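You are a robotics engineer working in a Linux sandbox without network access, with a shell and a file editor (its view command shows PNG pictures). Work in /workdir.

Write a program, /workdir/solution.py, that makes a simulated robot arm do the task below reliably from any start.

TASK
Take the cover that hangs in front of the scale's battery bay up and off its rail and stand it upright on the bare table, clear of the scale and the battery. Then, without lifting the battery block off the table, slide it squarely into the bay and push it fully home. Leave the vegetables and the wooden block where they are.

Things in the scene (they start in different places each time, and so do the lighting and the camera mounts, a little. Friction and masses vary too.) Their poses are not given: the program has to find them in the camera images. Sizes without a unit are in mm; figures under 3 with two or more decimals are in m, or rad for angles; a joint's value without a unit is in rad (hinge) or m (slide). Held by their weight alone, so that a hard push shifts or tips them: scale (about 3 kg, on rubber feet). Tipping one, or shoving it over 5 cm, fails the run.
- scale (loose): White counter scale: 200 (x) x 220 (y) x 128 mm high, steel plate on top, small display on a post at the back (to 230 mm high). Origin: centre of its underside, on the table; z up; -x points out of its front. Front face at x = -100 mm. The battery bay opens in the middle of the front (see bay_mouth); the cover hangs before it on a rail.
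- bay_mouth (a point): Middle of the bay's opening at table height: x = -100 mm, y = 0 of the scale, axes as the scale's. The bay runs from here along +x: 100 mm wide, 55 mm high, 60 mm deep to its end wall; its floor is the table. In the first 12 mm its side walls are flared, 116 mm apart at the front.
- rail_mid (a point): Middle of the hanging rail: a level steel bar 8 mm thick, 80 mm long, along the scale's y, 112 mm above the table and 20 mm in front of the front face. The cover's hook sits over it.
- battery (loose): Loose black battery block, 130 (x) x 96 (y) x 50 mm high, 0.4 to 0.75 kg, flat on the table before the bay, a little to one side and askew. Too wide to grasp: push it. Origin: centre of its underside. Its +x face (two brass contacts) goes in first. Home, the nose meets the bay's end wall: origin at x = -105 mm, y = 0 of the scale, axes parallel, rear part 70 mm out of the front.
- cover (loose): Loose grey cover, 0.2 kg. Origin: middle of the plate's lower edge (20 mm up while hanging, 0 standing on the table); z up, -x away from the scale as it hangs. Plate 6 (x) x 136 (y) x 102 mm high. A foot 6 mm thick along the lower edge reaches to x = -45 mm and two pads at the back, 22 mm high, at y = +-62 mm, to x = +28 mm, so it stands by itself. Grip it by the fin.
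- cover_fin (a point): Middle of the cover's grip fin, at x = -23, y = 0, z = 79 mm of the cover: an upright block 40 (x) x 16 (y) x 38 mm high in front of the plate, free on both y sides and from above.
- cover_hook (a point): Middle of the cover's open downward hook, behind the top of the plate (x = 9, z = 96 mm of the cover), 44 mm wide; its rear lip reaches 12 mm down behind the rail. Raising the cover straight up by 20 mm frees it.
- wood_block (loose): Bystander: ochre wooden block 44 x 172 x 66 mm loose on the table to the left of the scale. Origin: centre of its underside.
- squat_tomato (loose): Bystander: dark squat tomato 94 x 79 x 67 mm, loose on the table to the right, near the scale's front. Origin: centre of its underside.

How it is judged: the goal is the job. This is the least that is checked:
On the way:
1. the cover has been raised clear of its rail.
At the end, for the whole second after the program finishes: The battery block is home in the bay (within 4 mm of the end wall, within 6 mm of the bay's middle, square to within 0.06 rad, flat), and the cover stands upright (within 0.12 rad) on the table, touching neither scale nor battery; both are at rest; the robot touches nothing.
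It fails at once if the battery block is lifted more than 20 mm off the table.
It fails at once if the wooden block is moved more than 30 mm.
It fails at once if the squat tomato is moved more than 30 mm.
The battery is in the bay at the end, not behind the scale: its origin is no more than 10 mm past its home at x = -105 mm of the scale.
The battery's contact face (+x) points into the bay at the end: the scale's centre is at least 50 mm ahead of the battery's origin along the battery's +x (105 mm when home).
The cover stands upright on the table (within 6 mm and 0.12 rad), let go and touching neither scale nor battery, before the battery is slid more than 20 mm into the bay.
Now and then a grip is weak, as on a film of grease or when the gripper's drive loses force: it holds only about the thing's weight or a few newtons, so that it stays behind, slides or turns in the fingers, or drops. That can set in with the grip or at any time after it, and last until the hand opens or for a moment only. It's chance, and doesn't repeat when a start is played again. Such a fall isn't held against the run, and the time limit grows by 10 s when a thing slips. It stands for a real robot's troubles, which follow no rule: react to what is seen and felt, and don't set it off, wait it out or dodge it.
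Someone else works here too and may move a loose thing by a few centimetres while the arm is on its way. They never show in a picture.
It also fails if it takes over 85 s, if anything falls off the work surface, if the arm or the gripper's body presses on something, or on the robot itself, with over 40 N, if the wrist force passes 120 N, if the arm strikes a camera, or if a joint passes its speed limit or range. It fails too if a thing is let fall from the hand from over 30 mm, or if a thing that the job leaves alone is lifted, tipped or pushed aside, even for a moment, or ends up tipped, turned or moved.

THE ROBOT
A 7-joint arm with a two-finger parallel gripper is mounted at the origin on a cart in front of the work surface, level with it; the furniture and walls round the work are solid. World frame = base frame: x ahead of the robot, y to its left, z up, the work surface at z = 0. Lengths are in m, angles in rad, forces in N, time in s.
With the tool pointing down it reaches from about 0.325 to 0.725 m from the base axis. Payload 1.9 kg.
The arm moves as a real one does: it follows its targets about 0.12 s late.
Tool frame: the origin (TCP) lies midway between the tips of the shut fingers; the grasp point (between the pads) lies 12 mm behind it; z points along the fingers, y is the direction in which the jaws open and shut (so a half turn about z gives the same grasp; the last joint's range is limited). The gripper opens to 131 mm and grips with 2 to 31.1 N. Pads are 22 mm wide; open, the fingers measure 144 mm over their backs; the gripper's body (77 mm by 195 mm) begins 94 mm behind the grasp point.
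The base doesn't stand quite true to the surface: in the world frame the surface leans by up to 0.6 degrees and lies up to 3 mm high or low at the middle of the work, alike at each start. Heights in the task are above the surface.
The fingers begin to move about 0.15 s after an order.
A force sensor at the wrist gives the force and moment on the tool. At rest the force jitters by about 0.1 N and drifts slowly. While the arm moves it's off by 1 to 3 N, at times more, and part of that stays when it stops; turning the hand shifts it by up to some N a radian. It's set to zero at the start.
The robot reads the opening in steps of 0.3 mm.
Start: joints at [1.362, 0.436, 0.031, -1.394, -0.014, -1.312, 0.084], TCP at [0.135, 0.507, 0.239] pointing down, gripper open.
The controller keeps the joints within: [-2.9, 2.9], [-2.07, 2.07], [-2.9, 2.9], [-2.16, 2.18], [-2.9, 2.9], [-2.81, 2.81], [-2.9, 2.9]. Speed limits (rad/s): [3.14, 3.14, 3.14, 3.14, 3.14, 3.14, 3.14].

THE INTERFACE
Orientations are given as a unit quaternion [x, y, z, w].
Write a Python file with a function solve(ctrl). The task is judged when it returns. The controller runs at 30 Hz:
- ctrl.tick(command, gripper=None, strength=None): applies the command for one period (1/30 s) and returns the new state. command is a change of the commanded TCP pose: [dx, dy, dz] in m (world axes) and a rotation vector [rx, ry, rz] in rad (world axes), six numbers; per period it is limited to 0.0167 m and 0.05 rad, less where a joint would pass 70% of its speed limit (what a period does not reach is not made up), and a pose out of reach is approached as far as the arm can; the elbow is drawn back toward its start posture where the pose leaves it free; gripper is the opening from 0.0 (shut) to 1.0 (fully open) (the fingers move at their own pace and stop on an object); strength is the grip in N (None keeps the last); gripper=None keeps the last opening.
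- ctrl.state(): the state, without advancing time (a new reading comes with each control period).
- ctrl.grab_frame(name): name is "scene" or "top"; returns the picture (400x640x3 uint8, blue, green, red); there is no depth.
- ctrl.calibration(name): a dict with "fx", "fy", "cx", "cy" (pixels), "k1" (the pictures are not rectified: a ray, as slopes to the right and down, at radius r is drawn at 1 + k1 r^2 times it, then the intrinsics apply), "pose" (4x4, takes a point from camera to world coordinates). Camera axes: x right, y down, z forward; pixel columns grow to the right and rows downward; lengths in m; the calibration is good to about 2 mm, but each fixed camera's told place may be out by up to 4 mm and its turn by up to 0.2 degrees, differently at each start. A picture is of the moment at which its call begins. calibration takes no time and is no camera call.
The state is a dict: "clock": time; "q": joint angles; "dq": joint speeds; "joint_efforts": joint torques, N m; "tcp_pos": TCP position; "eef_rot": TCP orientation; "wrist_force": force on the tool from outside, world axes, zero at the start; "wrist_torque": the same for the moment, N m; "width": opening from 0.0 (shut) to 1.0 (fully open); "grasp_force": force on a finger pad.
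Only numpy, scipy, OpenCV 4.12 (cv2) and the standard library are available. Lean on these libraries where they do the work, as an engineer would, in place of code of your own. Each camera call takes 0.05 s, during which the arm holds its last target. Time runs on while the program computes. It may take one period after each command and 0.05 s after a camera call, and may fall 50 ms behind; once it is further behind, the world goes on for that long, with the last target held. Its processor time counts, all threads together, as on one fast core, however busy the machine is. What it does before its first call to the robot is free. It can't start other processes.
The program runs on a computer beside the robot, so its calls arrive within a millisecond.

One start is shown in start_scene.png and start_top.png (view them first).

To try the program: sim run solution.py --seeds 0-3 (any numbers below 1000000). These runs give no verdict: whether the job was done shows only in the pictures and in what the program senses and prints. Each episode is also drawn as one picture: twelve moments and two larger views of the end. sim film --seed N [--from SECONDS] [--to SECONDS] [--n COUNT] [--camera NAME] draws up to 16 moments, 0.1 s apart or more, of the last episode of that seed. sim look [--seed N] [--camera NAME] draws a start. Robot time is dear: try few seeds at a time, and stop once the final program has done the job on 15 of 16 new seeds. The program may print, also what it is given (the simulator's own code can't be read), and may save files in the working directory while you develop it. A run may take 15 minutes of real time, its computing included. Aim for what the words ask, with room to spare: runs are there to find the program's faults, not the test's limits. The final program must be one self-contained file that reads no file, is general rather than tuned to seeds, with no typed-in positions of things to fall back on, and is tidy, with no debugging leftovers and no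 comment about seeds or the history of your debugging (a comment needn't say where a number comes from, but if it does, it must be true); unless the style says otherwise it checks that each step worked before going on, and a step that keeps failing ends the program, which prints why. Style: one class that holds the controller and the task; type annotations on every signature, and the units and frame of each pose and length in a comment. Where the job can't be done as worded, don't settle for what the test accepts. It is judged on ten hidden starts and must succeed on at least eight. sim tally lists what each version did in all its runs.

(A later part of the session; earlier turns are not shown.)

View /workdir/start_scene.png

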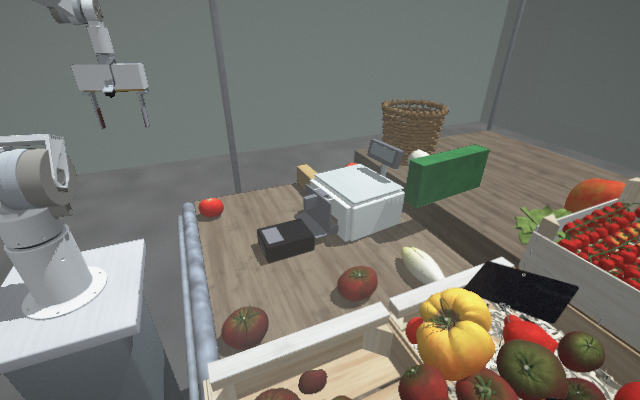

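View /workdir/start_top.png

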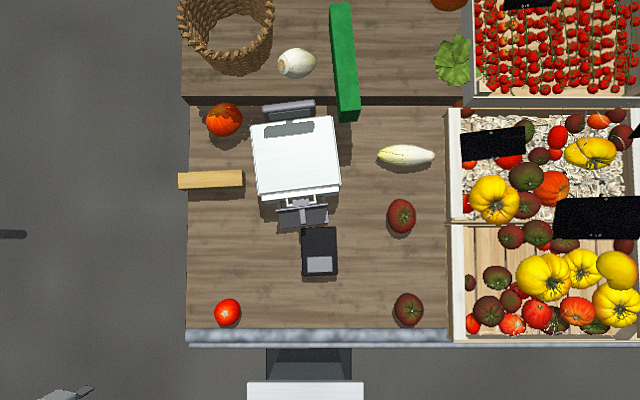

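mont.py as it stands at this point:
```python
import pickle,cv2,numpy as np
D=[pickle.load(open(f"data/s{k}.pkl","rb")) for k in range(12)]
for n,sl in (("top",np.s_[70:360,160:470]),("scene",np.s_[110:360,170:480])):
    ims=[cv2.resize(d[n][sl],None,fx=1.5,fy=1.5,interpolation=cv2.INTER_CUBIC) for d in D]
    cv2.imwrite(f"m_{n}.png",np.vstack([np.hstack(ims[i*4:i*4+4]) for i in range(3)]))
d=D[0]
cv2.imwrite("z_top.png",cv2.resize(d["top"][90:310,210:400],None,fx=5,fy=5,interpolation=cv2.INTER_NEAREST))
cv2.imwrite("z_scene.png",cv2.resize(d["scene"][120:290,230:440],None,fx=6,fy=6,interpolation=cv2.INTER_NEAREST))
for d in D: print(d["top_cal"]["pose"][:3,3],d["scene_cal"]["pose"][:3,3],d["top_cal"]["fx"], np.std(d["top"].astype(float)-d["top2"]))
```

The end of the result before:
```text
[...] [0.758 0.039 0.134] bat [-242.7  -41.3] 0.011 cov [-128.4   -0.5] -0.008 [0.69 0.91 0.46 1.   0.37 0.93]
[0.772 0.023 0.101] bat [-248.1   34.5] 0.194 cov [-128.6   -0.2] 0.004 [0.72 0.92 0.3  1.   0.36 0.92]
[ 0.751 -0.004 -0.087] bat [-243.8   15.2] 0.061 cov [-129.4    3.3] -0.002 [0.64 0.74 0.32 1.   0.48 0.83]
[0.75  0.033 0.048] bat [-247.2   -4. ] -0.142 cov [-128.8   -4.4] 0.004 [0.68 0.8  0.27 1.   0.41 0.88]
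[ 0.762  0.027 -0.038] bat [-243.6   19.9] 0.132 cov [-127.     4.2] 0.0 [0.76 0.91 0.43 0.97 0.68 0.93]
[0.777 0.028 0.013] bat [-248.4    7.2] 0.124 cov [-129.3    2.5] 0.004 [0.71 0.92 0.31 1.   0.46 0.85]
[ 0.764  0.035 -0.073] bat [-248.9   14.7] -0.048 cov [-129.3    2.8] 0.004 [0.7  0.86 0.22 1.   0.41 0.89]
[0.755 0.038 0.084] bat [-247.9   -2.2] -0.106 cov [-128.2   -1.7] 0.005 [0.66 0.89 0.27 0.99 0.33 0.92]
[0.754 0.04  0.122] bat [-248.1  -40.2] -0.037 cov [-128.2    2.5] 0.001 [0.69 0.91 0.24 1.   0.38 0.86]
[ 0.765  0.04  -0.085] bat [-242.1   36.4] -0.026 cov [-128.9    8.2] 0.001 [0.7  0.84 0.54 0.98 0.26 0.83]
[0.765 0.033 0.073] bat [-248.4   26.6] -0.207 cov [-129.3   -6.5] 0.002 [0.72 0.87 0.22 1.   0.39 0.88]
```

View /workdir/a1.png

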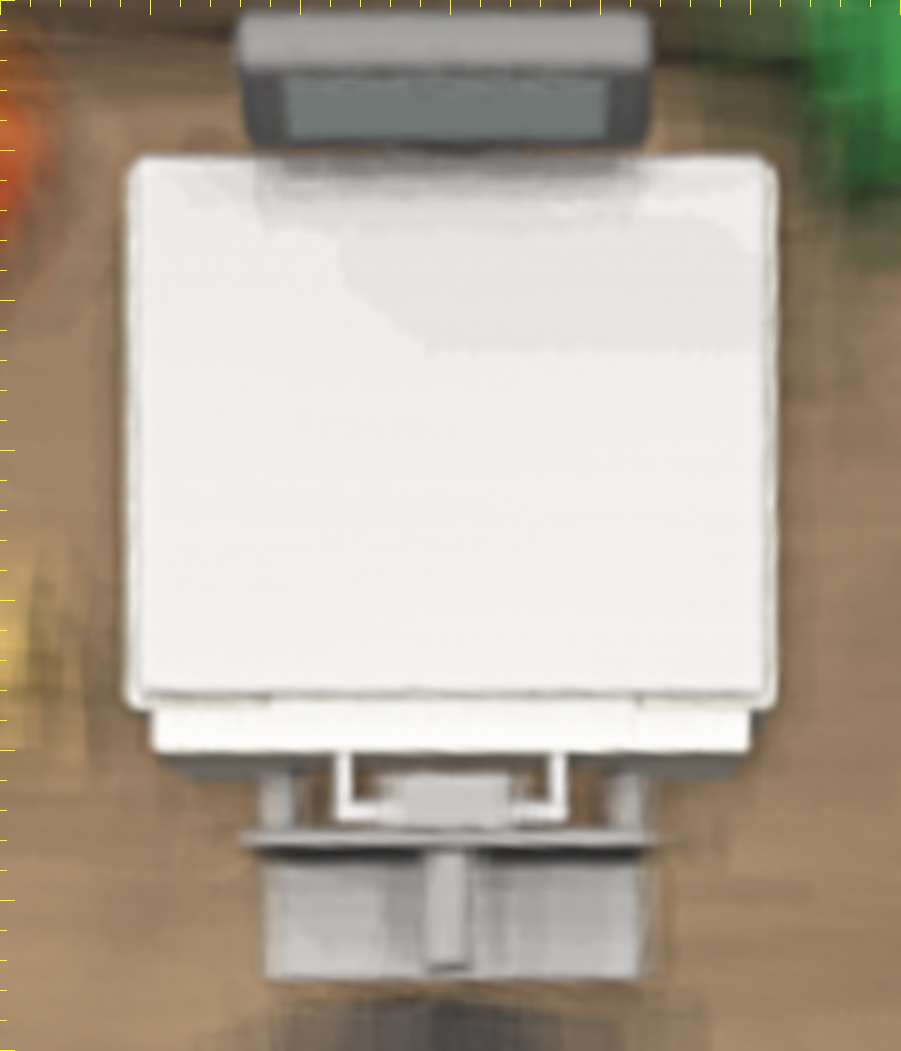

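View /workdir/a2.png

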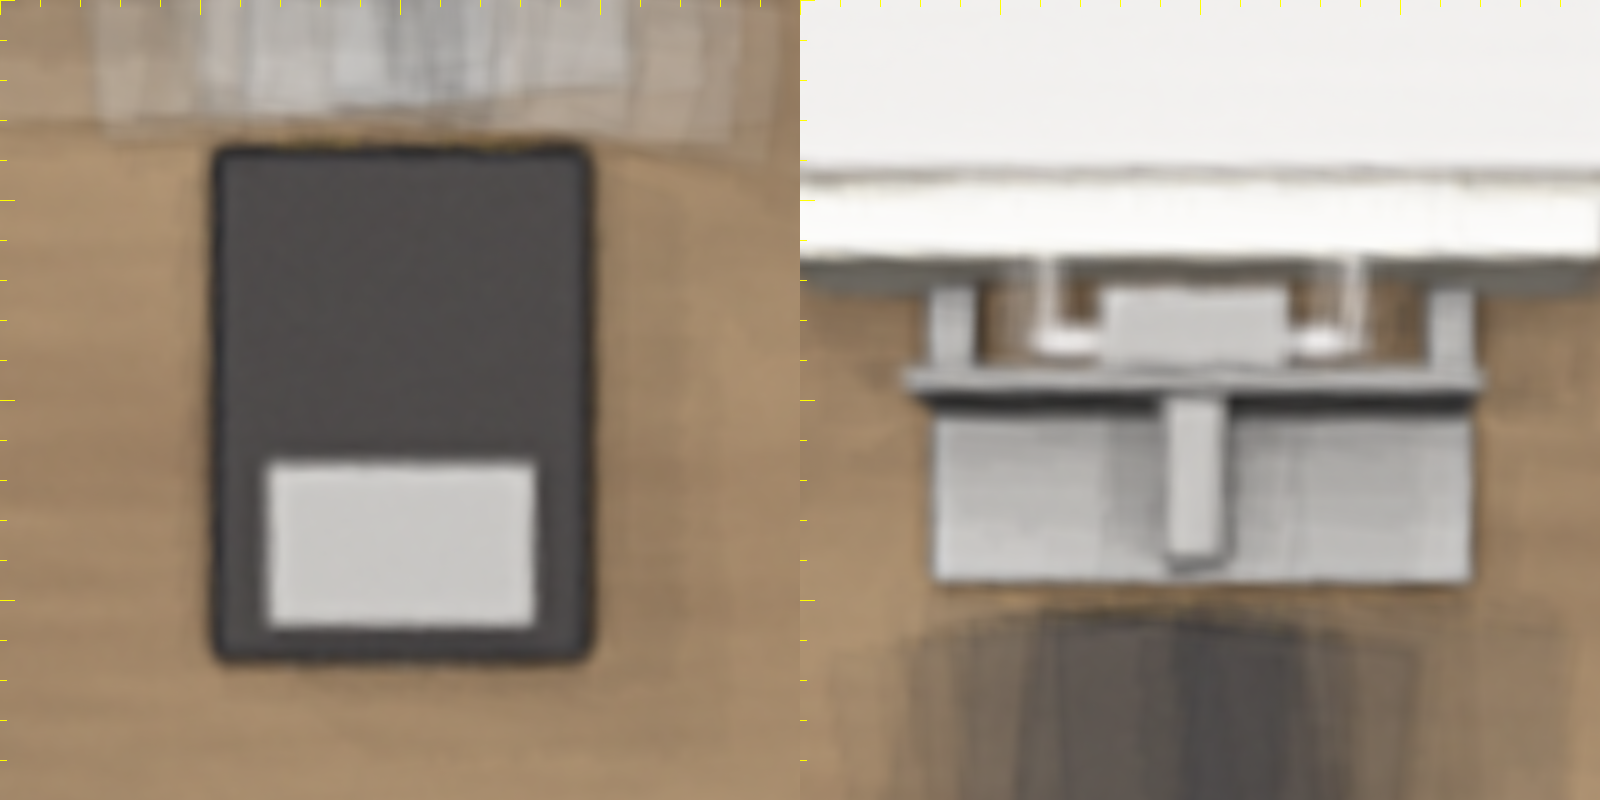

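```bash
cd /workdir; cat > solution.py <<'E'
"""Take the cover off the scale's rail, stand it on the table and push the battery home.

Lengths are in m, angles in rad, forces in N and times in s unless a comment says otherwise.
A pose is a 4x4 matrix that takes points of a thing's own frame to the world frame.

The scale, the cover and the battery are grey against a brown table, in sun and in shadow, so
they are found by fitting the outlines of box models to the red/blue ratio of the pictures.
"""
import itertools
from typing import Any, Callable, Optional, Sequence

import cv2
import numpy as np
from scipy.ndimage import map_coordinates
from scipy.optimize import least_squares
from scipy.spatial.transform import Rotation

Array = np.ndarray
Camera = dict[str, Any]  # a calibration, plus the maps made from the camera's last picture


def boxes(*limits: Sequence[float]) -> Array:
    """Corners (box, 8, 3) in m of boxes given as (x0, x1, y0, y1, z0, z1) in mm."""
    return np.array([list(itertools.product(b[0:2], b[2:4], b[4:6])) for b in limits]) / 1000


def pose(x: float = 0.0, y: float = 0.0, z: float = 0.0,
         yaw: float = 0.0, pitch: float = 0.0, roll: float = 0.0) -> Array:
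    """Pose from a position (m) and z-y-x Euler angles (rad), both in the parent frame."""
    frame = np.eye(4)
    frame[:3, :3] = Rotation.from_euler("ZYX", [yaw, pitch, roll]).as_matrix()
    frame[:3, 3] = x, y, z
    return frame


def coordinates(frame: Array) -> Array:
    """x, y, z (m), yaw, pitch, roll (rad) of a pose in its parent frame."""
    return np.r_[frame[:3, 3], Rotation.from_matrix(frame[:3, :3]).as_euler("ZYX")]


def apply(frame: Array, points: Array) -> Array:
    """Points (..., 3; m) of a frame, expressed in its parent frame."""
    return points @ frame[:3, :3].T + frame[:3, 3]


def at_height(frame: Array, z: float) -> Array:
    """A world pose moved straight up or down to the height z (m, world)."""
    return pose(z=z - frame[2, 3]) @ frame


def tilt(frame: Array) -> float:
    """Angle (rad) between a world pose's z axis and the vertical."""
    return float(np.arccos(np.clip(frame[2, 2], -1, 1)))


def project(camera: Camera, points: Array) -> Array:
    """Pixels (..., 2; column, row) at which world points (..., 3; m) are drawn."""
    local = (points - camera["pose"][:3, 3]) @ camera["pose"][:3, :3]
    slope = local[..., :2] / np.maximum(local[..., 2:], 0.05)
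    slope = slope * (1 + camera["k1"] * np.minimum((slope ** 2).sum(-1, keepdims=True), 4))
    return slope * [camera["fx"], camera["fy"]] + [camera["cx"], camera["cy"]]


def sample(image: Array, pixels: Array) -> Array:
    """Interpolated values of a one-channel image at pixels (..., 2; column, row)."""
    return map_coordinates(image, [pixels[..., 1], pixels[..., 0]], order=1)


def silhouette(camera: Camera, solids: Sequence[Array]) -> Array:
    """Mask of the pixels covered by convex solids (corners in m, world)."""
    mask = np.zeros(PICTURE, np.uint8)
    for solid in solids:
        corners = np.round(project(camera, solid) * 16).astype(np.int32)
        cv2.fillConvexPoly(mask, cv2.convexHull(corners), 1, shift=4)
    return mask


def outline(camera: Camera, model: Array, frame: Array,
            hidden: Optional[Array] = None) -> tuple[Array, Array]:
    """Points (m, model frame) on a posed model's outline and their outward image normals."""
    solids = apply(frame, model)
    points, normals = [], []
    for box, corners in zip(model, project(camera, solids)):
        hull = cv2.convexHull(corners.astype(np.float32), returnPoints=False)[:, 0]
        for i, j in zip(hull, np.roll(hull, -1)):
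            du, dv = corners[j] - corners[i]
            length = max(np.hypot(du, dv), 1e-6)
            count = int(length / 2)
            points.append(box[i] + np.outer((np.arange(count) + 0.5) / max(count, 1), box[j] - box[i]))
            normals.append(np.full((count, 2), (dv / length, -du / length)))
    points, normals = np.vstack(points), np.vstack(normals)
    covered = silhouette(camera, solids)
    if hidden is not None:
        covered |= hidden
    free = sample(covered, np.round(project(camera, apply(frame, points)) + 2 * normals)) == 0
    return points[free], normals[free]


def find_edges(camera: Camera, pixels: Array, normals: Array, reach: float) -> tuple[Array, Array]:
    """Grey-to-wood edges within reach (pixels) along the normals, and whether each is distinct."""
    steps = np.arange(-reach - 1.5, reach + 1.51, 0.5)
    profile = sample(camera["wood"], pixels[:, None] + steps[:, None] * normals[:, None])
    rise = profile[:, 4:] - profile[:, :-4]
    peak, row = rise[:, 1:-1].argmax(1) + 1, np.arange(len(pixels))
    before, top, after = rise[row, peak - 1], rise[row, peak], rise[row, peak + 1]
    vertex = np.clip(0.5 * (before - after) / np.minimum(before - 2 * top + after, -1e-6), -1, 1)
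    return pixels + (steps[peak + 2] + 0.5 * vertex)[:, None] * normals, top > 0.35


def grid(xs: Array, ys: Array, z: float = 0.0) -> Array:
    """Points (len(xs), len(ys), 3; m) of a level grid, in the frame of its arguments."""
    return np.stack(np.meshgrid(xs, ys, [z], indexing="ij"), -1)[:, :, 0]


def span(half: float, step: float) -> Array:
    """Values a step apart from about -half to half, zero among them."""
    count = round(half / step)
    return np.arange(-count, count + 1) * step


PICTURE = (400, 640)  # rows, columns
PERIOD = 1 / 30       # s
DIRECTIONS = 8        # edge directions told apart in the coarse search

# Shapes, in mm in each thing's own frame (the hand: in the tool frame).
MODELS = {
    "scale": boxes((-100, -80, -100, 100, 0, 118), (-87, 97, -108.5, 108.5, 0, 118),
                   (-80, 96, -104, 104, 118, 128)),
    "battery": boxes((-65, 65, -48, 48, 0, 50)),
    "cover": boxes((-3, 3, -68, 68, 0, 102), (-45, 3, -68, 68, 0, 6), (3, 28, 56, 68, 0, 22),
                   (3, 28, -68, -56, 0, 22), (-43, -3, -8, 8, 60, 98), (3, 21, -22, 22, 90, 102)),
}
RAIL = boxes((-124, -100, -40, 40, 108, 116))                                    # mm, scale frame
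HAND = boxes((-70, 45, -104, 104, -190, -95), (-60, 60, -60, 60, -450, -190))    # body and wrist
# Points (m, cover frame) that fill the cover's footprint.
FOOTPRINT = grid(np.linspace(-0.045, 0.028, 5), np.linspace(-0.068, 0.068, 9)).reshape(-1, 3)

# m, scale frame
HANGING = pose(-0.129, 0.0, 0.020)  # the cover on its rail
MOUTH_X = -0.100                    # the bay's opening
HOME_X = -0.105                     # the battery's origin when it is home
LOOKOUT = pose(-0.375, 0.0, 0.150)  # a TCP position that leaves both cameras a clear view

# m, battery frame
HALF_LENGTH, HALF_WIDTH = 0.065, 0.048

# m, cover frame
PLATE_FRONT_X = -0.003
FIN_BOTTOM_Z = 0.060
FIN_THICKNESS = 0.016

# The hand (m, tool frame) and how it is used.
DOWN = pose(roll=np.pi)   # the tool pointing down, x along its parent frame's x
FULL_OPENING = 0.131
HALF_PAD = 0.011
TRAVEL_Z = 0.150          # m, world: TCP height that clears the hanging cover
LIFT = 0.036              # m, world z: frees the hook and clears the battery
SKIM_Z = 0.012            # m, world: height of the carried cover over the bare table
FAST, SLOW, CREEP = 0.40, 0.12, 0.015  # m/s
TURN_RATE = 1.3           # rad/s
ACCELERATION = 1.2        # m/s^2

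# Map of the table (m, world) round the arm's reach.
CELL = 0.004
TABLE = grid(np.arange(0.2, 0.9, CELL), span(0.5, CELL), 0.03)

PLANAR = (0, 1, 3)        # indices into coordinates(): x, y, yaw
SPATIAL = (0, 1, 2, 3, 4, 5)


class BatteryTask:
    """The controller, what is known of the scene, and the steps of the job."""

    def __init__(self, ctrl: Any) -> None:
        self.ctrl = ctrl
        self.state: dict[str, Any] = ctrl.state()
        self.target: Array = self.tcp()       # commanded TCP pose (m, world)
        self.opening: float = FULL_OPENING    # commanded gap between the pads (m)
        self.strength: float = 31.0           # N
        self.cameras: dict[str, Camera] = {n: dict(ctrl.calibration(n)) for n in ("top", "scene")}
        self.poses: dict[str, Array] = {}     # poses of the things (m, world)
        self.cluttered: Array = np.ones(TABLE.shape[:2], np.uint8)  # TABLE cells not to be used

    def run(self) -> None:
        """Do the whole job; raises RuntimeError with the reason if a step keeps failing."""
        self.survey()
        self.remove_cover()
        self.insert_battery()

    # ------------------------------------------------------------------ moving

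    def tcp(self) -> Array:
        """Measured TCP pose (m, world)."""
        frame = pose(*self.state["tcp_pos"])
        frame[:3, :3] = Rotation.from_quat(self.state["eef_rot"]).as_matrix()
        return frame

    def gap(self) -> float:
        """Measured gap between the pads (m)."""
        return self.state["width"] * FULL_OPENING

    def command(self, target: Array) -> None:
        """Command a TCP pose (m, world) for one period."""
        turn = Rotation.from_matrix(target[:3, :3] @ self.target[:3, :3].T).as_rotvec()
        change = np.r_[target[:3, 3] - self.target[:3, 3], turn]
        self.state = self.ctrl.tick(change, self.opening / FULL_OPENING, self.strength)
        self.target = target

    def wait(self, seconds: float) -> Array:
        """Hold still; returns the wrist force (N, world) over the last few periods."""
        forces = []
        for _ in range(max(1, round(seconds / PERIOD))):
            self.command(self.target)
            forces.append(self.state["wrist_force"])
        return np.mean(forces[-3:], axis=0)

    def give_way(self, force: Array, axes: Array) -> Array:
        """One period's retreat (m, world) from a force (N, world) along unit axes (world)."""
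        load = axes @ force
        return np.clip(1e-4 * (load - np.clip(load, -3, 3)), -5e-4, 5e-4) @ axes

    def move(self, goal: Array, speed: float, limit: float = 25.0, zero: Optional[Array] = None,
             soft: Optional[Array] = None, stop: Optional[Callable[[], bool]] = None) -> bool:
        """Move the TCP straight to a goal pose (m, world) at up to speed (m/s).

        Gives way along the soft axes (world). Halts and returns False if the wrist force
        departs from zero (N, world; by default its value now) by limit (N), or if stop() holds.
        """
        start = self.target
        zero = np.array(self.state["wrist_force"]) if zero is None else zero
        shift = goal[:3, 3] - start[:3, 3]
        turn = Rotation.from_matrix(goal[:3, :3] @ start[:3, :3].T).as_rotvec()
        length = max(np.linalg.norm(shift), np.linalg.norm(turn) * FAST / TURN_RATE, 1e-6)
        speed = min(speed, np.sqrt(length * ACCELERATION))
        cruise, ramp = np.ceil(length / speed / PERIOD), np.ceil(speed / ACCELERATION / PERIOD)
        progress = np.cumsum(np.convolve(np.ones(int(cruise)), np.ones(int(ramp))))
        yielded = np.zeros(3)
        for share in np.r_[progress / progress[-1], np.ones(4)]:
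            target = pose(*(start[:3, 3] + share * shift + yielded))
            target[:3, :3] = Rotation.from_rotvec(share * turn).as_matrix() @ start[:3, :3]
            self.command(target)
            force = self.state["wrist_force"] - zero
            if np.linalg.norm(force) > limit or (stop is not None and stop()):
                lag = self.state["tcp_pos"] - self.target[:3, 3]
                for _ in range(2):
                    self.command(pose(*(lag / 2)) @ self.target)
                return False
            if soft is not None:
                yielded += self.give_way(force, soft)
        return True

    def travel(self, goal: Array) -> None:
        """Go to a TCP pose (m, world) over the top of everything and come to rest there."""
        height = max(TRAVEL_Z, goal[2, 3])
        if self.target[2, 3] < TRAVEL_Z - 0.005:
            self.move(at_height(self.target, TRAVEL_Z), FAST)
        for _ in range(3):
            if not self.move(at_height(goal, height), FAST):
                raise RuntimeError("the arm met something on its way")
            self.wait(0.2)
            self.target = self.tcp()  # drops whatever the joint speed limits cut off
            error = coordinates(np.linalg.inv(at_height(goal, height)) @ self.target)
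            if np.linalg.norm(error[:3]) < 0.004 and np.linalg.norm(error[3:]) < 0.02:
                return
        raise RuntimeError(f"the arm can't reach {np.round(goal[:3, 3], 3)}")

    # ------------------------------------------------------------------ seeing

    def robot_solids(self) -> list[Array]:
        """Convex solids (m, world) that enclose the fingers, the hand and the forearm."""
        tcp, inner = self.tcp(), 500 * self.gap()
        fingers = boxes((-13, 13, inner - 2, inner + 12, -100, 2),
                        (-13, 13, -inner - 12, -inner + 2, -100, 2))
        x, y, z = 1000 * tcp[:3, 3]
        forearm = boxes((0, np.hypot(x, y), -75, 75, z + 300, z + 480))
        return [*apply(tcp, fingers), *apply(tcp, HAND), *apply(pose(yaw=np.arctan2(y, x)), forearm)]

    def solids_except(self, name: str) -> list[Array]:
        """Boxes (m, world) of all located things but one."""
        solids = [box for other, frame in self.poses.items() if other != name
                  for box in apply(frame, MODELS[other])]
        if name != "scale" and "scale" in self.poses:
            solids.extend(apply(self.poses["scale"], RAIL))
        return solids

    def look(self) -> None:
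        """Take a picture with each camera and make the maps that the fits work on."""
        for name, camera in self.cameras.items():
            colour = cv2.log(self.ctrl.grab_frame(name).astype(np.float32) + 8)
            warmth = cv2.GaussianBlur(colour[..., 2] - colour[..., 0], (0, 0), 0.6)
            if "table_warmth" not in camera:
                seen = sample(warmth, project(camera, TABLE[::4, ::4]))
                camera["table_warmth"] = np.median(seen[seen > 0.15])
            camera["colour"] = colour
            camera["wood"] = np.clip((warmth / camera["table_warmth"] - 0.2) / 0.55, 0, 1)
            camera["robot"] = silhouette(camera, self.robot_solids())
            slopes = [cv2.Sobel(camera["wood"], cv2.CV_32F, *d, scale=0.25) for d in ((1, 0), (0, 1))]
            size, angle = cv2.cartToPolar(*slopes)
            edge = (size > 0.4) & (camera["robot"] == 0)
            sector = angle * (DIRECTIONS / (2 * np.pi))
            camera["edges"] = np.stack([
                cv2.GaussianBlur(cv2.dilate(
                    (edge & (np.abs(np.abs(sector - k) - DIRECTIONS / 2) > DIRECTIONS / 2 - 0.8))
                    .astype(np.uint8) * 255, np.ones((2, 2))), (0, 0), 1.0)
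                for k in range(DIRECTIONS)])

    def search(self, name: str, guesses: Sequence[Array], reach: float,
               views: Sequence[str]) -> list[Array]:
        """Slide each guessed pose (m, world) by up to reach (m) in x and y; best matches first."""
        shifts = grid(*[span(reach, max(0.004, reach / 40))] * 2).reshape(-1, 3)
        matches = []
        for guess in guesses:
            score = np.zeros(len(shifts))
            centre = apply(guess, MODELS[name].mean((0, 1)))
            for view in views:
                camera = self.cameras[view]
                points, normals = (a[::2] for a in outline(camera, MODELS[name], guess))
                sector = np.round(np.arctan2(normals[:, 1], normals[:, 0]) * DIRECTIONS / (2 * np.pi))
                strides = np.array([1, PICTURE[1]])
                first = (np.round(project(camera, apply(guess, points))) @ strides
                         + sector % DIRECTIONS * np.prod(PICTURE)).astype(np.int32)
                moves = np.round(project(camera, centre + shifts) - project(camera, centre)) @ strides
                score += camera["edges"].take(first[:, None] + moves.astype(np.int32), mode="clip").sum(0)
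            matches.append((score.max(), pose(*shifts[score.argmax()]) @ guess))
        return [frame for _, frame in sorted(matches, key=lambda match: -match[0])]

    def edge_pairs(self, name: str, frame: Array, view: str, reach: float) -> tuple[Array, ...]:
        """A thing's visible outline points (m, own frame), normals, edge pixels and found flags."""
        camera = self.cameras[view]
        hidden = camera["robot"] | silhouette(camera, self.solids_except(name))
        points, normals = outline(camera, MODELS[name], frame, hidden)
        return points, normals, *find_edges(camera, project(camera, apply(frame, points)), normals, reach)

    def support(self, name: str, frame: Array, views: Sequence[str]) -> float:
        """Share of a thing's visible outline that the pictures confirm at a pose (m, world)."""
        found = np.concatenate([self.edge_pairs(name, frame, view, 0.5)[3] for view in views])
        return found.sum() / max(len(found), 20)

    def refine(self, name: str, frame: Array, free: Sequence[int], views: Sequence[str]) -> Array:
        """Fit the free coordinates of a thing's pose (m, world) to the edges near its outline."""
        basis = np.eye(6)[list(free)]

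        def nudged(change: Array) -> Array:
            step = change @ basis
            return pose(*(frame[:3, 3] + step[:3])) @ pose(0, 0, 0, *step[3:]) @ pose(*-frame[:3, 3]) @ frame

        def residuals(change: Array) -> Array:
            trial = nudged(change)
            misses = [((project(self.cameras[view], apply(trial, points)) - pixels) * normals).sum(1)[found]
                      for view, (points, normals, pixels, found) in zip(views, pairs)]
            return np.concatenate([*misses, change * (basis @ [50, 50, 50, 3, 3, 3])])

        for reach in (4.0, 2.0, 1.5):
            pairs = [self.edge_pairs(name, frame, view, reach) for view in views]
            frame = nudged(least_squares(residuals, np.zeros(len(free)), loss="soft_l1",
                                         f_scale=reach / 4, x_scale="jac", ftol=1e-3, max_nfev=8).x)
        return frame

    def locate(self, name: str, guess: Array, reach: float, swing: float,
               views: Sequence[str] = ("top", "scene")) -> bool:
        """Find a level thing within reach (m) and swing (rad) of a guessed pose (m, world)."""
        guesses = [guess @ pose(yaw=yaw) for yaw in span(swing, 0.08)]
        frame = self.refine(name, self.search(name, guesses, reach, views)[0], PLANAR, views)
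        if self.support(name, frame, views) < 0.5:
            return False
        self.poses[name] = frame
        return True

    def track(self, name: str, guess: Optional[Array] = None) -> bool:
        """Update a level thing's pose from a guess (m, world), searching if it has been moved."""
        guess, views = self.poses[name] if guess is None else guess, list(self.cameras)
        frame = self.refine(name, guess, PLANAR, views)
        if self.support(name, frame, views) > 0.75:
            self.poses[name] = frame
            return True
        return self.locate(name, guess, 0.07, 0.48)

    def unmoved(self, name: str) -> bool:
        """Whether a thing is still where it was last seen, as far as the cameras can tell."""
        views, before = list(self.cameras), self.poses[name]
        now = self.refine(name, self.search(name, [before], 0.06, views)[0], PLANAR, views)
        distance = np.linalg.norm(now[:3, 3] - before[:3, 3])
        return distance < 0.004 or self.support(name, now, views) < self.support(name, before, views) + 0.1

    def survey(self) -> None:
        """Find the things from above, then shift the scene camera to agree with that."""
        top = self.cameras["top"]["pose"]
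        middle = top[:3, 3] - top[:3, 2] * top[2, 3] / top[2, 2]  # m, world: the view's centre
        for _ in range(3):
            self.look()
            self.poses = {}
            if (self.locate("scale", pose(*middle), 0.28, 0.48, ["top"])
                    and self.locate("cover", self.poses["scale"] @ HANGING, 0.02, 0.0, ["top"])
                    and self.locate("battery", self.poses["scale"] @ pose(-0.26), 0.10, 0.56, ["top"])):
                break
        else:
            raise RuntimeError("can't find the scale, the cover and the battery")
        for name, frame in self.poses.items():
            self.poses[name] = self.refine(name, frame, PLANAR, ["top"])

        scene = self.cameras["scene"]

        def residuals(shift: Array) -> Array:
            misses = [((project(scene, apply(frame, points) - shift) - pixels) * normals).sum(1)[found]
                      for frame, (points, normals, pixels, found) in zip(self.poses.values(), pairs)]
            return np.concatenate([*misses, 100 * shift])

        for reach in (6.0, 3.0, 1.5):
            pairs = [self.edge_pairs(name, frame, "scene", reach) for name, frame in self.poses.items()]
            shift = least_squares(residuals, np.zeros(3), loss="soft_l1", f_scale=reach / 4, ftol=1e-3).x
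            scene["pose"] = pose(*shift) @ scene["pose"]
        self.map_table()

    def map_table(self) -> None:
        """Mark, wherever the top camera can tell, what is neither bare table nor part of the job."""
        camera = self.cameras["top"]
        pixels = project(camera, TABLE).astype(np.float32)
        colour = cv2.remap(cv2.GaussianBlur(camera["colour"], (0, 0), 1.0), pixels, None, cv2.INTER_LINEAR)
        hue = colour[..., 2:] - colour[..., :2]
        wood = np.median(hue[np.abs(hue[..., 0] - camera["table_warmth"]) < 0.05], axis=0)
        odd = (np.abs(hue - wood) > [0.16, 0.08]).any(-1)
        odd &= sample(cv2.dilate(silhouette(camera, self.solids_except("")), np.ones((7, 7))), pixels) == 0
        odd = cv2.morphologyEx(odd.astype(np.uint8), cv2.MORPH_OPEN, np.ones((3, 3)))
        visible = sample(camera["robot"], pixels) == 0
        self.cluttered[visible] = odd[visible]

    # ------------------------------------------------------------------ the cover

    def clearance(self, points: Array, solids: Optional[Sequence[Array]] = None) -> Array:
        """Level distance (m) of world points (m) from some solids, by default from the clutter."""
        taken = self.cluttered if solids is None else np.zeros_like(self.cluttered)
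        for solid in solids or ():
            cells = np.round((solid - TABLE[0, 0])[:, 1::-1] / CELL).astype(np.int32)
            cv2.fillConvexPoly(taken, cv2.convexHull(cells), 1)
        distance = cv2.distanceTransform(1 - taken, cv2.DIST_L2, 5) * CELL
        return sample(distance, (points - TABLE[0, 0])[..., 1::-1] / CELL)

    def work_area(self) -> list[Array]:
        """Solids (m, world) that the cover must stand clear of: the scale and the battery's lane."""
        scale = self.poses["scale"]
        lane = np.vstack([apply(self.poses["battery"], MODELS["battery"][0]),
                          *apply(scale, boxes((-400, -100, -58, 58, 0, 50)))])
        return [lane, *apply(scale, MODELS["scale"])]

    def plan_carry(self, start: Array) -> tuple[Array, Array]:
        """A via pose and a standing pose (m, world) for the cover, lifted to start (m, world)."""
        scale = self.poses["scale"]
        facing = pose(yaw=coordinates(scale)[3])
        spots = TABLE[::3, ::3].reshape(-1, 3) * [1, 1, 0]
        radius = np.linalg.norm(spots, axis=1)
        spots = spots[(radius > 0.42) & (radius < 0.68) & (np.linalg.norm(spots - start[:3, 3], axis=1) < 0.35)]
        footprint = apply(facing, FOOTPRINT)
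        room = np.minimum(self.clearance(spots[:, None] + footprint).min(1),
                          self.clearance(spots[:, None] + footprint, self.work_area()).min(1) - 0.035)
        merit = np.minimum(room, 0.05) - 0.05 * np.linalg.norm(spots - start[:3, 3], axis=1)
        for index in np.argsort(-merit)[:60]:
            if room[index] < 0.01:
                continue
            side = np.sign((spots[index] - start[:3, 3]) @ scale[:3, 1])
            # Keeping to the gap between scale and battery leaves bare table under the cover.
            for sideways in (0.09, 0.06, 0.03, 0.0) if self.near_scale() else (0.0,):
                via = start[:3, 3] + apply(facing, np.array([-0.006, side * sideways, 0.0]))
                path = np.vstack([np.linspace(start[:3, 3], via, 6), np.linspace(via, spots[index], 12)])
                if self.clearance(path[2:, None] + footprint).min() > 0.02:
                    return pose(*via) @ facing, pose(*spots[index]) @ facing
        raise RuntimeError("there is no free place for the cover")

    def near_scale(self) -> bool:
        """Whether the cover is right in front of the scale."""
        x, y = self.in_scale("cover")[:2]
        return x > -0.16 and abs(y) < 0.10

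    def in_scale(self, name: str) -> Array:
        """A thing's x, y, z (m), yaw, pitch, roll (rad) in the scale's frame."""
        return coordinates(np.linalg.inv(self.poses["scale"]) @ self.poses[name])

    def grip_cover(self) -> Optional[Array]:
        """Grip the fin close to the plate; returns the TCP pose (m, cover frame), or None."""
        cover = self.poses["cover"]
        grip = pose(PLATE_FRONT_X - HALF_PAD - 0.002, 0.0, FIN_BOTTOM_Z) @ DOWN
        self.opening = 0.050
        self.travel(cover @ pose(-0.010, 0.0, 0.065) @ grip)
        self.look()
        if not all(self.unmoved(name) for name in ("scale", "battery")):
            return None
        self.map_table()
        if not self.move(cover @ pose(-0.010) @ grip, SLOW, limit=8.0):
            return None
        if not self.move(cover @ pose(0.012) @ grip, CREEP, limit=4.0, zero=self.wait(0.15)):
            self.move(pose(*(-0.003 * cover[:3, 0])) @ self.target, SLOW)
        zero = self.wait(0.1)
        self.opening = 0.0
        for _ in range(45):
            self.command(pose(*self.give_way(self.state["wrist_force"] - zero, cover[:3, 1:2].T)) @ self.target)
            if self.gap() < FIN_THICKNESS + 0.002:
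                break
        self.wait(0.2)
        return grip if self.holding() else None

    def holding(self) -> bool:
        """Whether the fin is between the pads."""
        return abs(self.gap() - FIN_THICKNESS) < 0.004

    def sag(self, grip: Array) -> float:
        """How far (m) the cover hangs below where a grip (TCP pose, m, cover frame) should hold it."""
        self.look()
        held = self.tcp() @ np.linalg.inv(grip)
        drops = np.arange(-0.008, 0.042, 0.002)
        return drops[np.argmax([self.support("cover", pose(z=-drop) @ held, ["scene"]) for drop in drops])]

    def set_down(self, lowest: float) -> None:
        """Lower the TCP until the cover rests, at most to the height lowest (m, world); let go."""
        if self.holding():
            self.move(at_height(self.target, lowest), 2 * CREEP, limit=5.0, zero=self.wait(0.15))
        self.let_go()

    def let_go(self) -> None:
        """Open the fingers and draw them back from the plate and up."""
        self.opening = 0.050
        self.wait(0.5)
        self.move(self.target @ pose(-0.005, 0.0, -0.050), SLOW)

    def carry_cover(self, grip: Array) -> Optional[Array]:
        """Carry the gripped cover (grip: TCP pose, m, cover frame) to a free place and stand it.

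        Returns the pose (m, world) at which it was let go, or None if the carry was given up.
        """
        picked = self.target
        start = at_height(picked @ np.linalg.inv(grip), HANGING[2, 3] + LIFT)
        via, spot = self.plan_carry(start)
        lifted = self.move(start @ grip, SLOW, limit=15.0, soft=np.eye(3)[:2])
        self.wait(0.1)
        if not (lifted and self.holding() and self.sag(grip) < 0.010):
            self.set_down(picked[2, 3])
            return None
        path = np.linspace(via, at_height(spot, via[2, 3]), 21)
        points = np.array([apply(frame, FOOTPRINT) for frame in path])
        blocked = np.flatnonzero(self.clearance(points, self.solids_except("cover")).min(1) < 0.008)
        past = path[blocked.max(initial=0)]
        for waypoint in (via, past, at_height(spot, SKIM_Z)):
            if not self.move(waypoint @ grip, 0.25, limit=12.0, stop=lambda: not self.holding()):
                self.set_down(grip[2, 3] - 0.008)
                return None
        self.set_down(grip[2, 3] - 0.008)
        return spot

    def find_cover(self, guess: Array) -> None:
        """Find the cover, however it stands or lies, near a guessed pose (m, world)."""
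        views = list(self.cameras)
        frame = self.refine("cover", self.search("cover", [guess], 0.03, views)[0], SPATIAL, views)
        self.poses["cover"] = frame

    def cover_stands_clear(self) -> bool:
        """Whether the cover stands upright on the table, out of the battery's way."""
        cover = self.poses["cover"]
        return (tilt(cover) < 0.10 and cover[2, 3] < 0.010
                and self.clearance(apply(cover, FOOTPRINT), self.work_area()).min() > 0.035)

    def look_from_lookout(self) -> None:
        """Move the arm out of the cameras' way and update the scale and the battery."""
        self.travel(self.poses["scale"] @ LOOKOUT @ DOWN)
        for _ in range(3):
            self.look()
            if self.track("scale") and self.track("battery"):
                return
        raise RuntimeError("lost sight of the scale or the battery")

    def remove_cover(self) -> None:
        """Get the cover off its rail and standing clear on the table."""
        for _ in range(5):
            grip = self.grip_cover()
            if grip is None:
                self.let_go()
            placed = None if grip is None else self.carry_cover(grip)
            guess = self.poses.pop("cover")
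            self.look_from_lookout()
            self.find_cover(guess if placed is None else placed)
            self.map_table()
            if self.cover_stands_clear():
                if placed is not None:
                    self.register(placed[:3, 3] - self.poses["cover"][:3, 3])
                return
        raise RuntimeError("the cover could not be stood clear on the table")

    def register(self, error: Array) -> None:
        """Shift the cameras by their error (m, world) in seeing a thing that the arm put down."""
        if np.linalg.norm(error[:2]) < 0.012:
            shift = pose(*error[:2])
            for camera in self.cameras.values():
                camera["pose"] = shift @ camera["pose"]
            self.poses = {name: shift @ frame for name, frame in self.poses.items()}

    # ------------------------------------------------------------------ the battery

    def lower_beside_battery(self, frame: Array, opening: float) -> bool:
        """Bring the fingers, opening (m) apart, down to a TCP pose (m, world) by the battery."""
        self.opening = opening
        self.travel(frame)
        self.look()
        if not (self.unmoved("battery") and self.unmoved("scale")):
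            return False
        return (self.move(at_height(frame, 0.065), FAST, limit=12.0)
                and self.move(frame, SLOW, limit=8.0))

    def push_side(self, side: float) -> None:
        """Square and centre the battery with both fingers on its left (+1) or right (-1) side."""
        scale = self.poses["scale"]
        x, y, _, yaw = self.in_scale("battery")[:4]
        end = HALF_WIDTH + HALF_PAD                                    # m, scale frame: |y|
        begin = side * y + end + HALF_LENGTH * abs(np.sin(yaw)) + 0.008

        def hand(offset: float) -> Array:
            return scale @ pose(x, side * offset, 0.030, -side * np.pi / 2) @ DOWN

        if self.lower_beside_battery(hand(begin), 0.090):
            self.move(hand(end), 0.05, limit=18.0)
            self.move(self.target @ pose(-0.006), SLOW)
            self.poses["battery"] = scale @ pose(x)

    def push_home(self) -> bool:
        """Push the battery in by its rear face; True if it came up against something in the bay."""
        scale = self.poses["scale"]
        x, y, _, yaw = self.in_scale("battery")[:4]
        behind = HALF_LENGTH + HALF_PAD          # m: from the TCP to the battery's origin
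        hand_y = y - HALF_LENGTH * np.sin(yaw)   # m, scale frame
        across = scale[:3, 1:2].T

        def hand(battery_x: float) -> Array:
            return scale @ pose(battery_x - behind, hand_y, 0.016) @ DOWN

        if not self.lower_beside_battery(hand(x - HALF_WIDTH * abs(np.sin(yaw)) - 0.010), 0.060):
            return False
        zero = self.wait(0.1)
        doorstep = MOUTH_X - HALF_LENGTH - 0.006  # m, scale frame: origin with the nose just outside
        while x < doorstep - 0.004:
            step = (doorstep - x) / np.ceil((doorstep - x) / 0.028)
            hand_y -= np.clip(y - HALF_LENGTH * np.sin(yaw), -0.25 * step, 0.25 * step)
            expected = scale @ pose(x + step, hand_y)
            pushed = self.move(hand(x + step), 0.06, limit=18.0, zero=zero)
            self.wait(0.1)
            self.look()
            before = x
            if not (self.track("battery", expected) and pushed):
                return False
            x, y, _, yaw = self.in_scale("battery")[:4]
            if abs(x - before - step) > 0.012 or abs(y - hand_y) > 0.020:
                return False
            x = before + step
        if abs(y + HALF_LENGTH * np.sin(yaw)) > 0.007 or abs(y - HALF_LENGTH * np.sin(yaw)) > 0.007:
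            return False
        hand_y -= y - HALF_LENGTH * np.sin(yaw)
        self.poses["battery"] = scale @ pose(HOME_X)
        if not self.move(hand(HOME_X - 0.010), 0.04, limit=18.0, zero=zero, soft=across):
            return False
        return not self.move(self.target @ pose(0.022), 0.010, limit=8.0, soft=across)

    def battery_is_home(self) -> bool:
        """Whether the battery was last seen at its home in the bay."""
        x, y, _, yaw = self.in_scale("battery")[:4]
        return abs(x - HOME_X) < 0.003 and abs(y) < 0.005 and abs(yaw) < 0.05

    def insert_battery(self) -> None:
        """Line the battery up with the bay and push it home."""
        for _ in range(8):
            x, y, _, yaw = self.in_scale("battery")[:4]
            run_up = MOUTH_X - HALF_LENGTH - x           # m from the nose to the mouth
            rear_y = y - HALF_LENGTH * np.sin(yaw)       # m, scale frame
            if run_up > -0.005 and (abs(rear_y) > 0.004 + 0.1 * run_up or abs(yaw) > 0.04 + 2.5 * run_up):
                self.push_side(1.0 if y > 0 else -1.0)
            else:
                self.push_home()
                self.move(self.target @ pose(-0.012), SLOW)
            self.look_from_lookout()
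            if self.battery_is_home():
                return
        raise RuntimeError("the battery could not be pushed home")


def solve(ctrl: Any) -> None:
    """Entry point: do the job, or print why it had to be given up."""
    try:
        BatteryTask(ctrl).run()
    except RuntimeError as reason:
        print(f"Stopped: {reason}")
    else:
        print("Done: the cover stands on the table and the battery is home.")
E
cat > off.py <<'E'
import pickle,cv2,numpy as np,time,sys
import solution as S
np.set_printoptions(precision=3,suppress=True,linewidth=160)
class Fake:
    def __init__(s,d): s.d=d
    def state(s): return s.d["state"]
    def calibration(s,n): return dict(s.d[n+"_cal"])
    def grab_frame(s,n): return s.d[n]
def draw(t,d,view,extra={}):
    c=t.cameras[view]; im=cv2.resize(d[view],None,fx=3,fy=3,interpolation=cv2.INTER_CUBIC)
    for n,f in {**t.poses,**extra}.items():
        p,nn,px,fo=t.edge_pairs(n,f,view,.5)
        for u,k in zip(S.project(c,S.apply(f,p)),fo): cv2.circle(im,tuple(np.round((u+.5)*3-.5).astype(int)),1,(0,255,0) if k else (0,0,255),-1)
    cs=cv2.findContours(cv2.resize(c["robot"],None,fx=3,fy=3,interpolation=0),1,1)[0]; cv2.drawContours(im,cs,-1,(255,255,0),1)
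    return im
if __name__=="__main__":
    out=[];maps=[]
    for k in range(12):
        d=pickle.load(open(f"data/s{k}.pkl","rb")); t=S.BatteryTask(Fake(d)); t0=time.process_time(); t.survey(); t1=time.process_time()
        t.look(); t2=time.process_time(); b=t.in_scale("battery");t.track("battery"); t3=time.process_time()
        via,spot=t.plan_carry(S.at_height(t.poses["cover"],.056)); t4=time.process_time()
        print(k,np.diff([t0,t1,t2,t3,t4]),S.coordinates(t.poses["scale"])[[0,1,3]],b[[0,1,3]],(t.in_scale("battery")-b)[[0,1,3]]*1000,(t.cameras["scene"]["pose"]-d["scene_cal"]["pose"])[:3,3]*1000,
          np.array([t.support(n,f,[v]) for v in t.cameras for n,f in t.poses.items()]),np.array([c["table_warmth"] for c in t.cameras.values()]),via[:2,3],spot[:2,3])
        out.append(draw(t,d,"scene")[380:900,650:1350])
        m=cv2.cvtColor(t.cluttered*255,8)
        for p in np.vstack([S.apply(spot,S.FOOTPRINT),S.apply(via,S.FOOTPRINT)]): cv2.circle(m,tuple(np.round((p-S.TABLE[0,0])[1::-1]/S.CELL).astype(int)),1,(0,255,0))
        maps.append(m[::-1,::-1])
    cv2.imwrite("o.png",np.vstack([np.hstack(out[i*3:i*3+3]) for i in range(2)]))
    cv2.imwrite("o2.png",cv2.resize(np.vstack([np.hstack(maps[i*4:i*4+4]) for i in range(3)]),None,fx=1.5,fy=1.5))
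E
OMP_NUM_THREADS=1 python3 off.py
```

View /workdir/o.png

View /workdir/o2.png

```text
Traceback (most recent call last):
  File "/workdir/off.py", line 19, in <module>
    d=pickle.load(open(f"data/s{k}.pkl","rb")); t=S.BatteryTask(Fake(d)); t0=time.process_time(); t.survey(); t1=time.process_time()
                                                                                                  ~~~~~~~~^^
  File "/workdir/solution.py", line 397, in survey
    raise RuntimeError("can't find the scale, the cover and the battery")
RuntimeError: can't find the scale, the cover and the battery
```

```text
The path /workdir/o.png does not exist. Please provide a valid path.
```

```text
The path /workdir/o2.png does not exist. Please provide a valid path.
```

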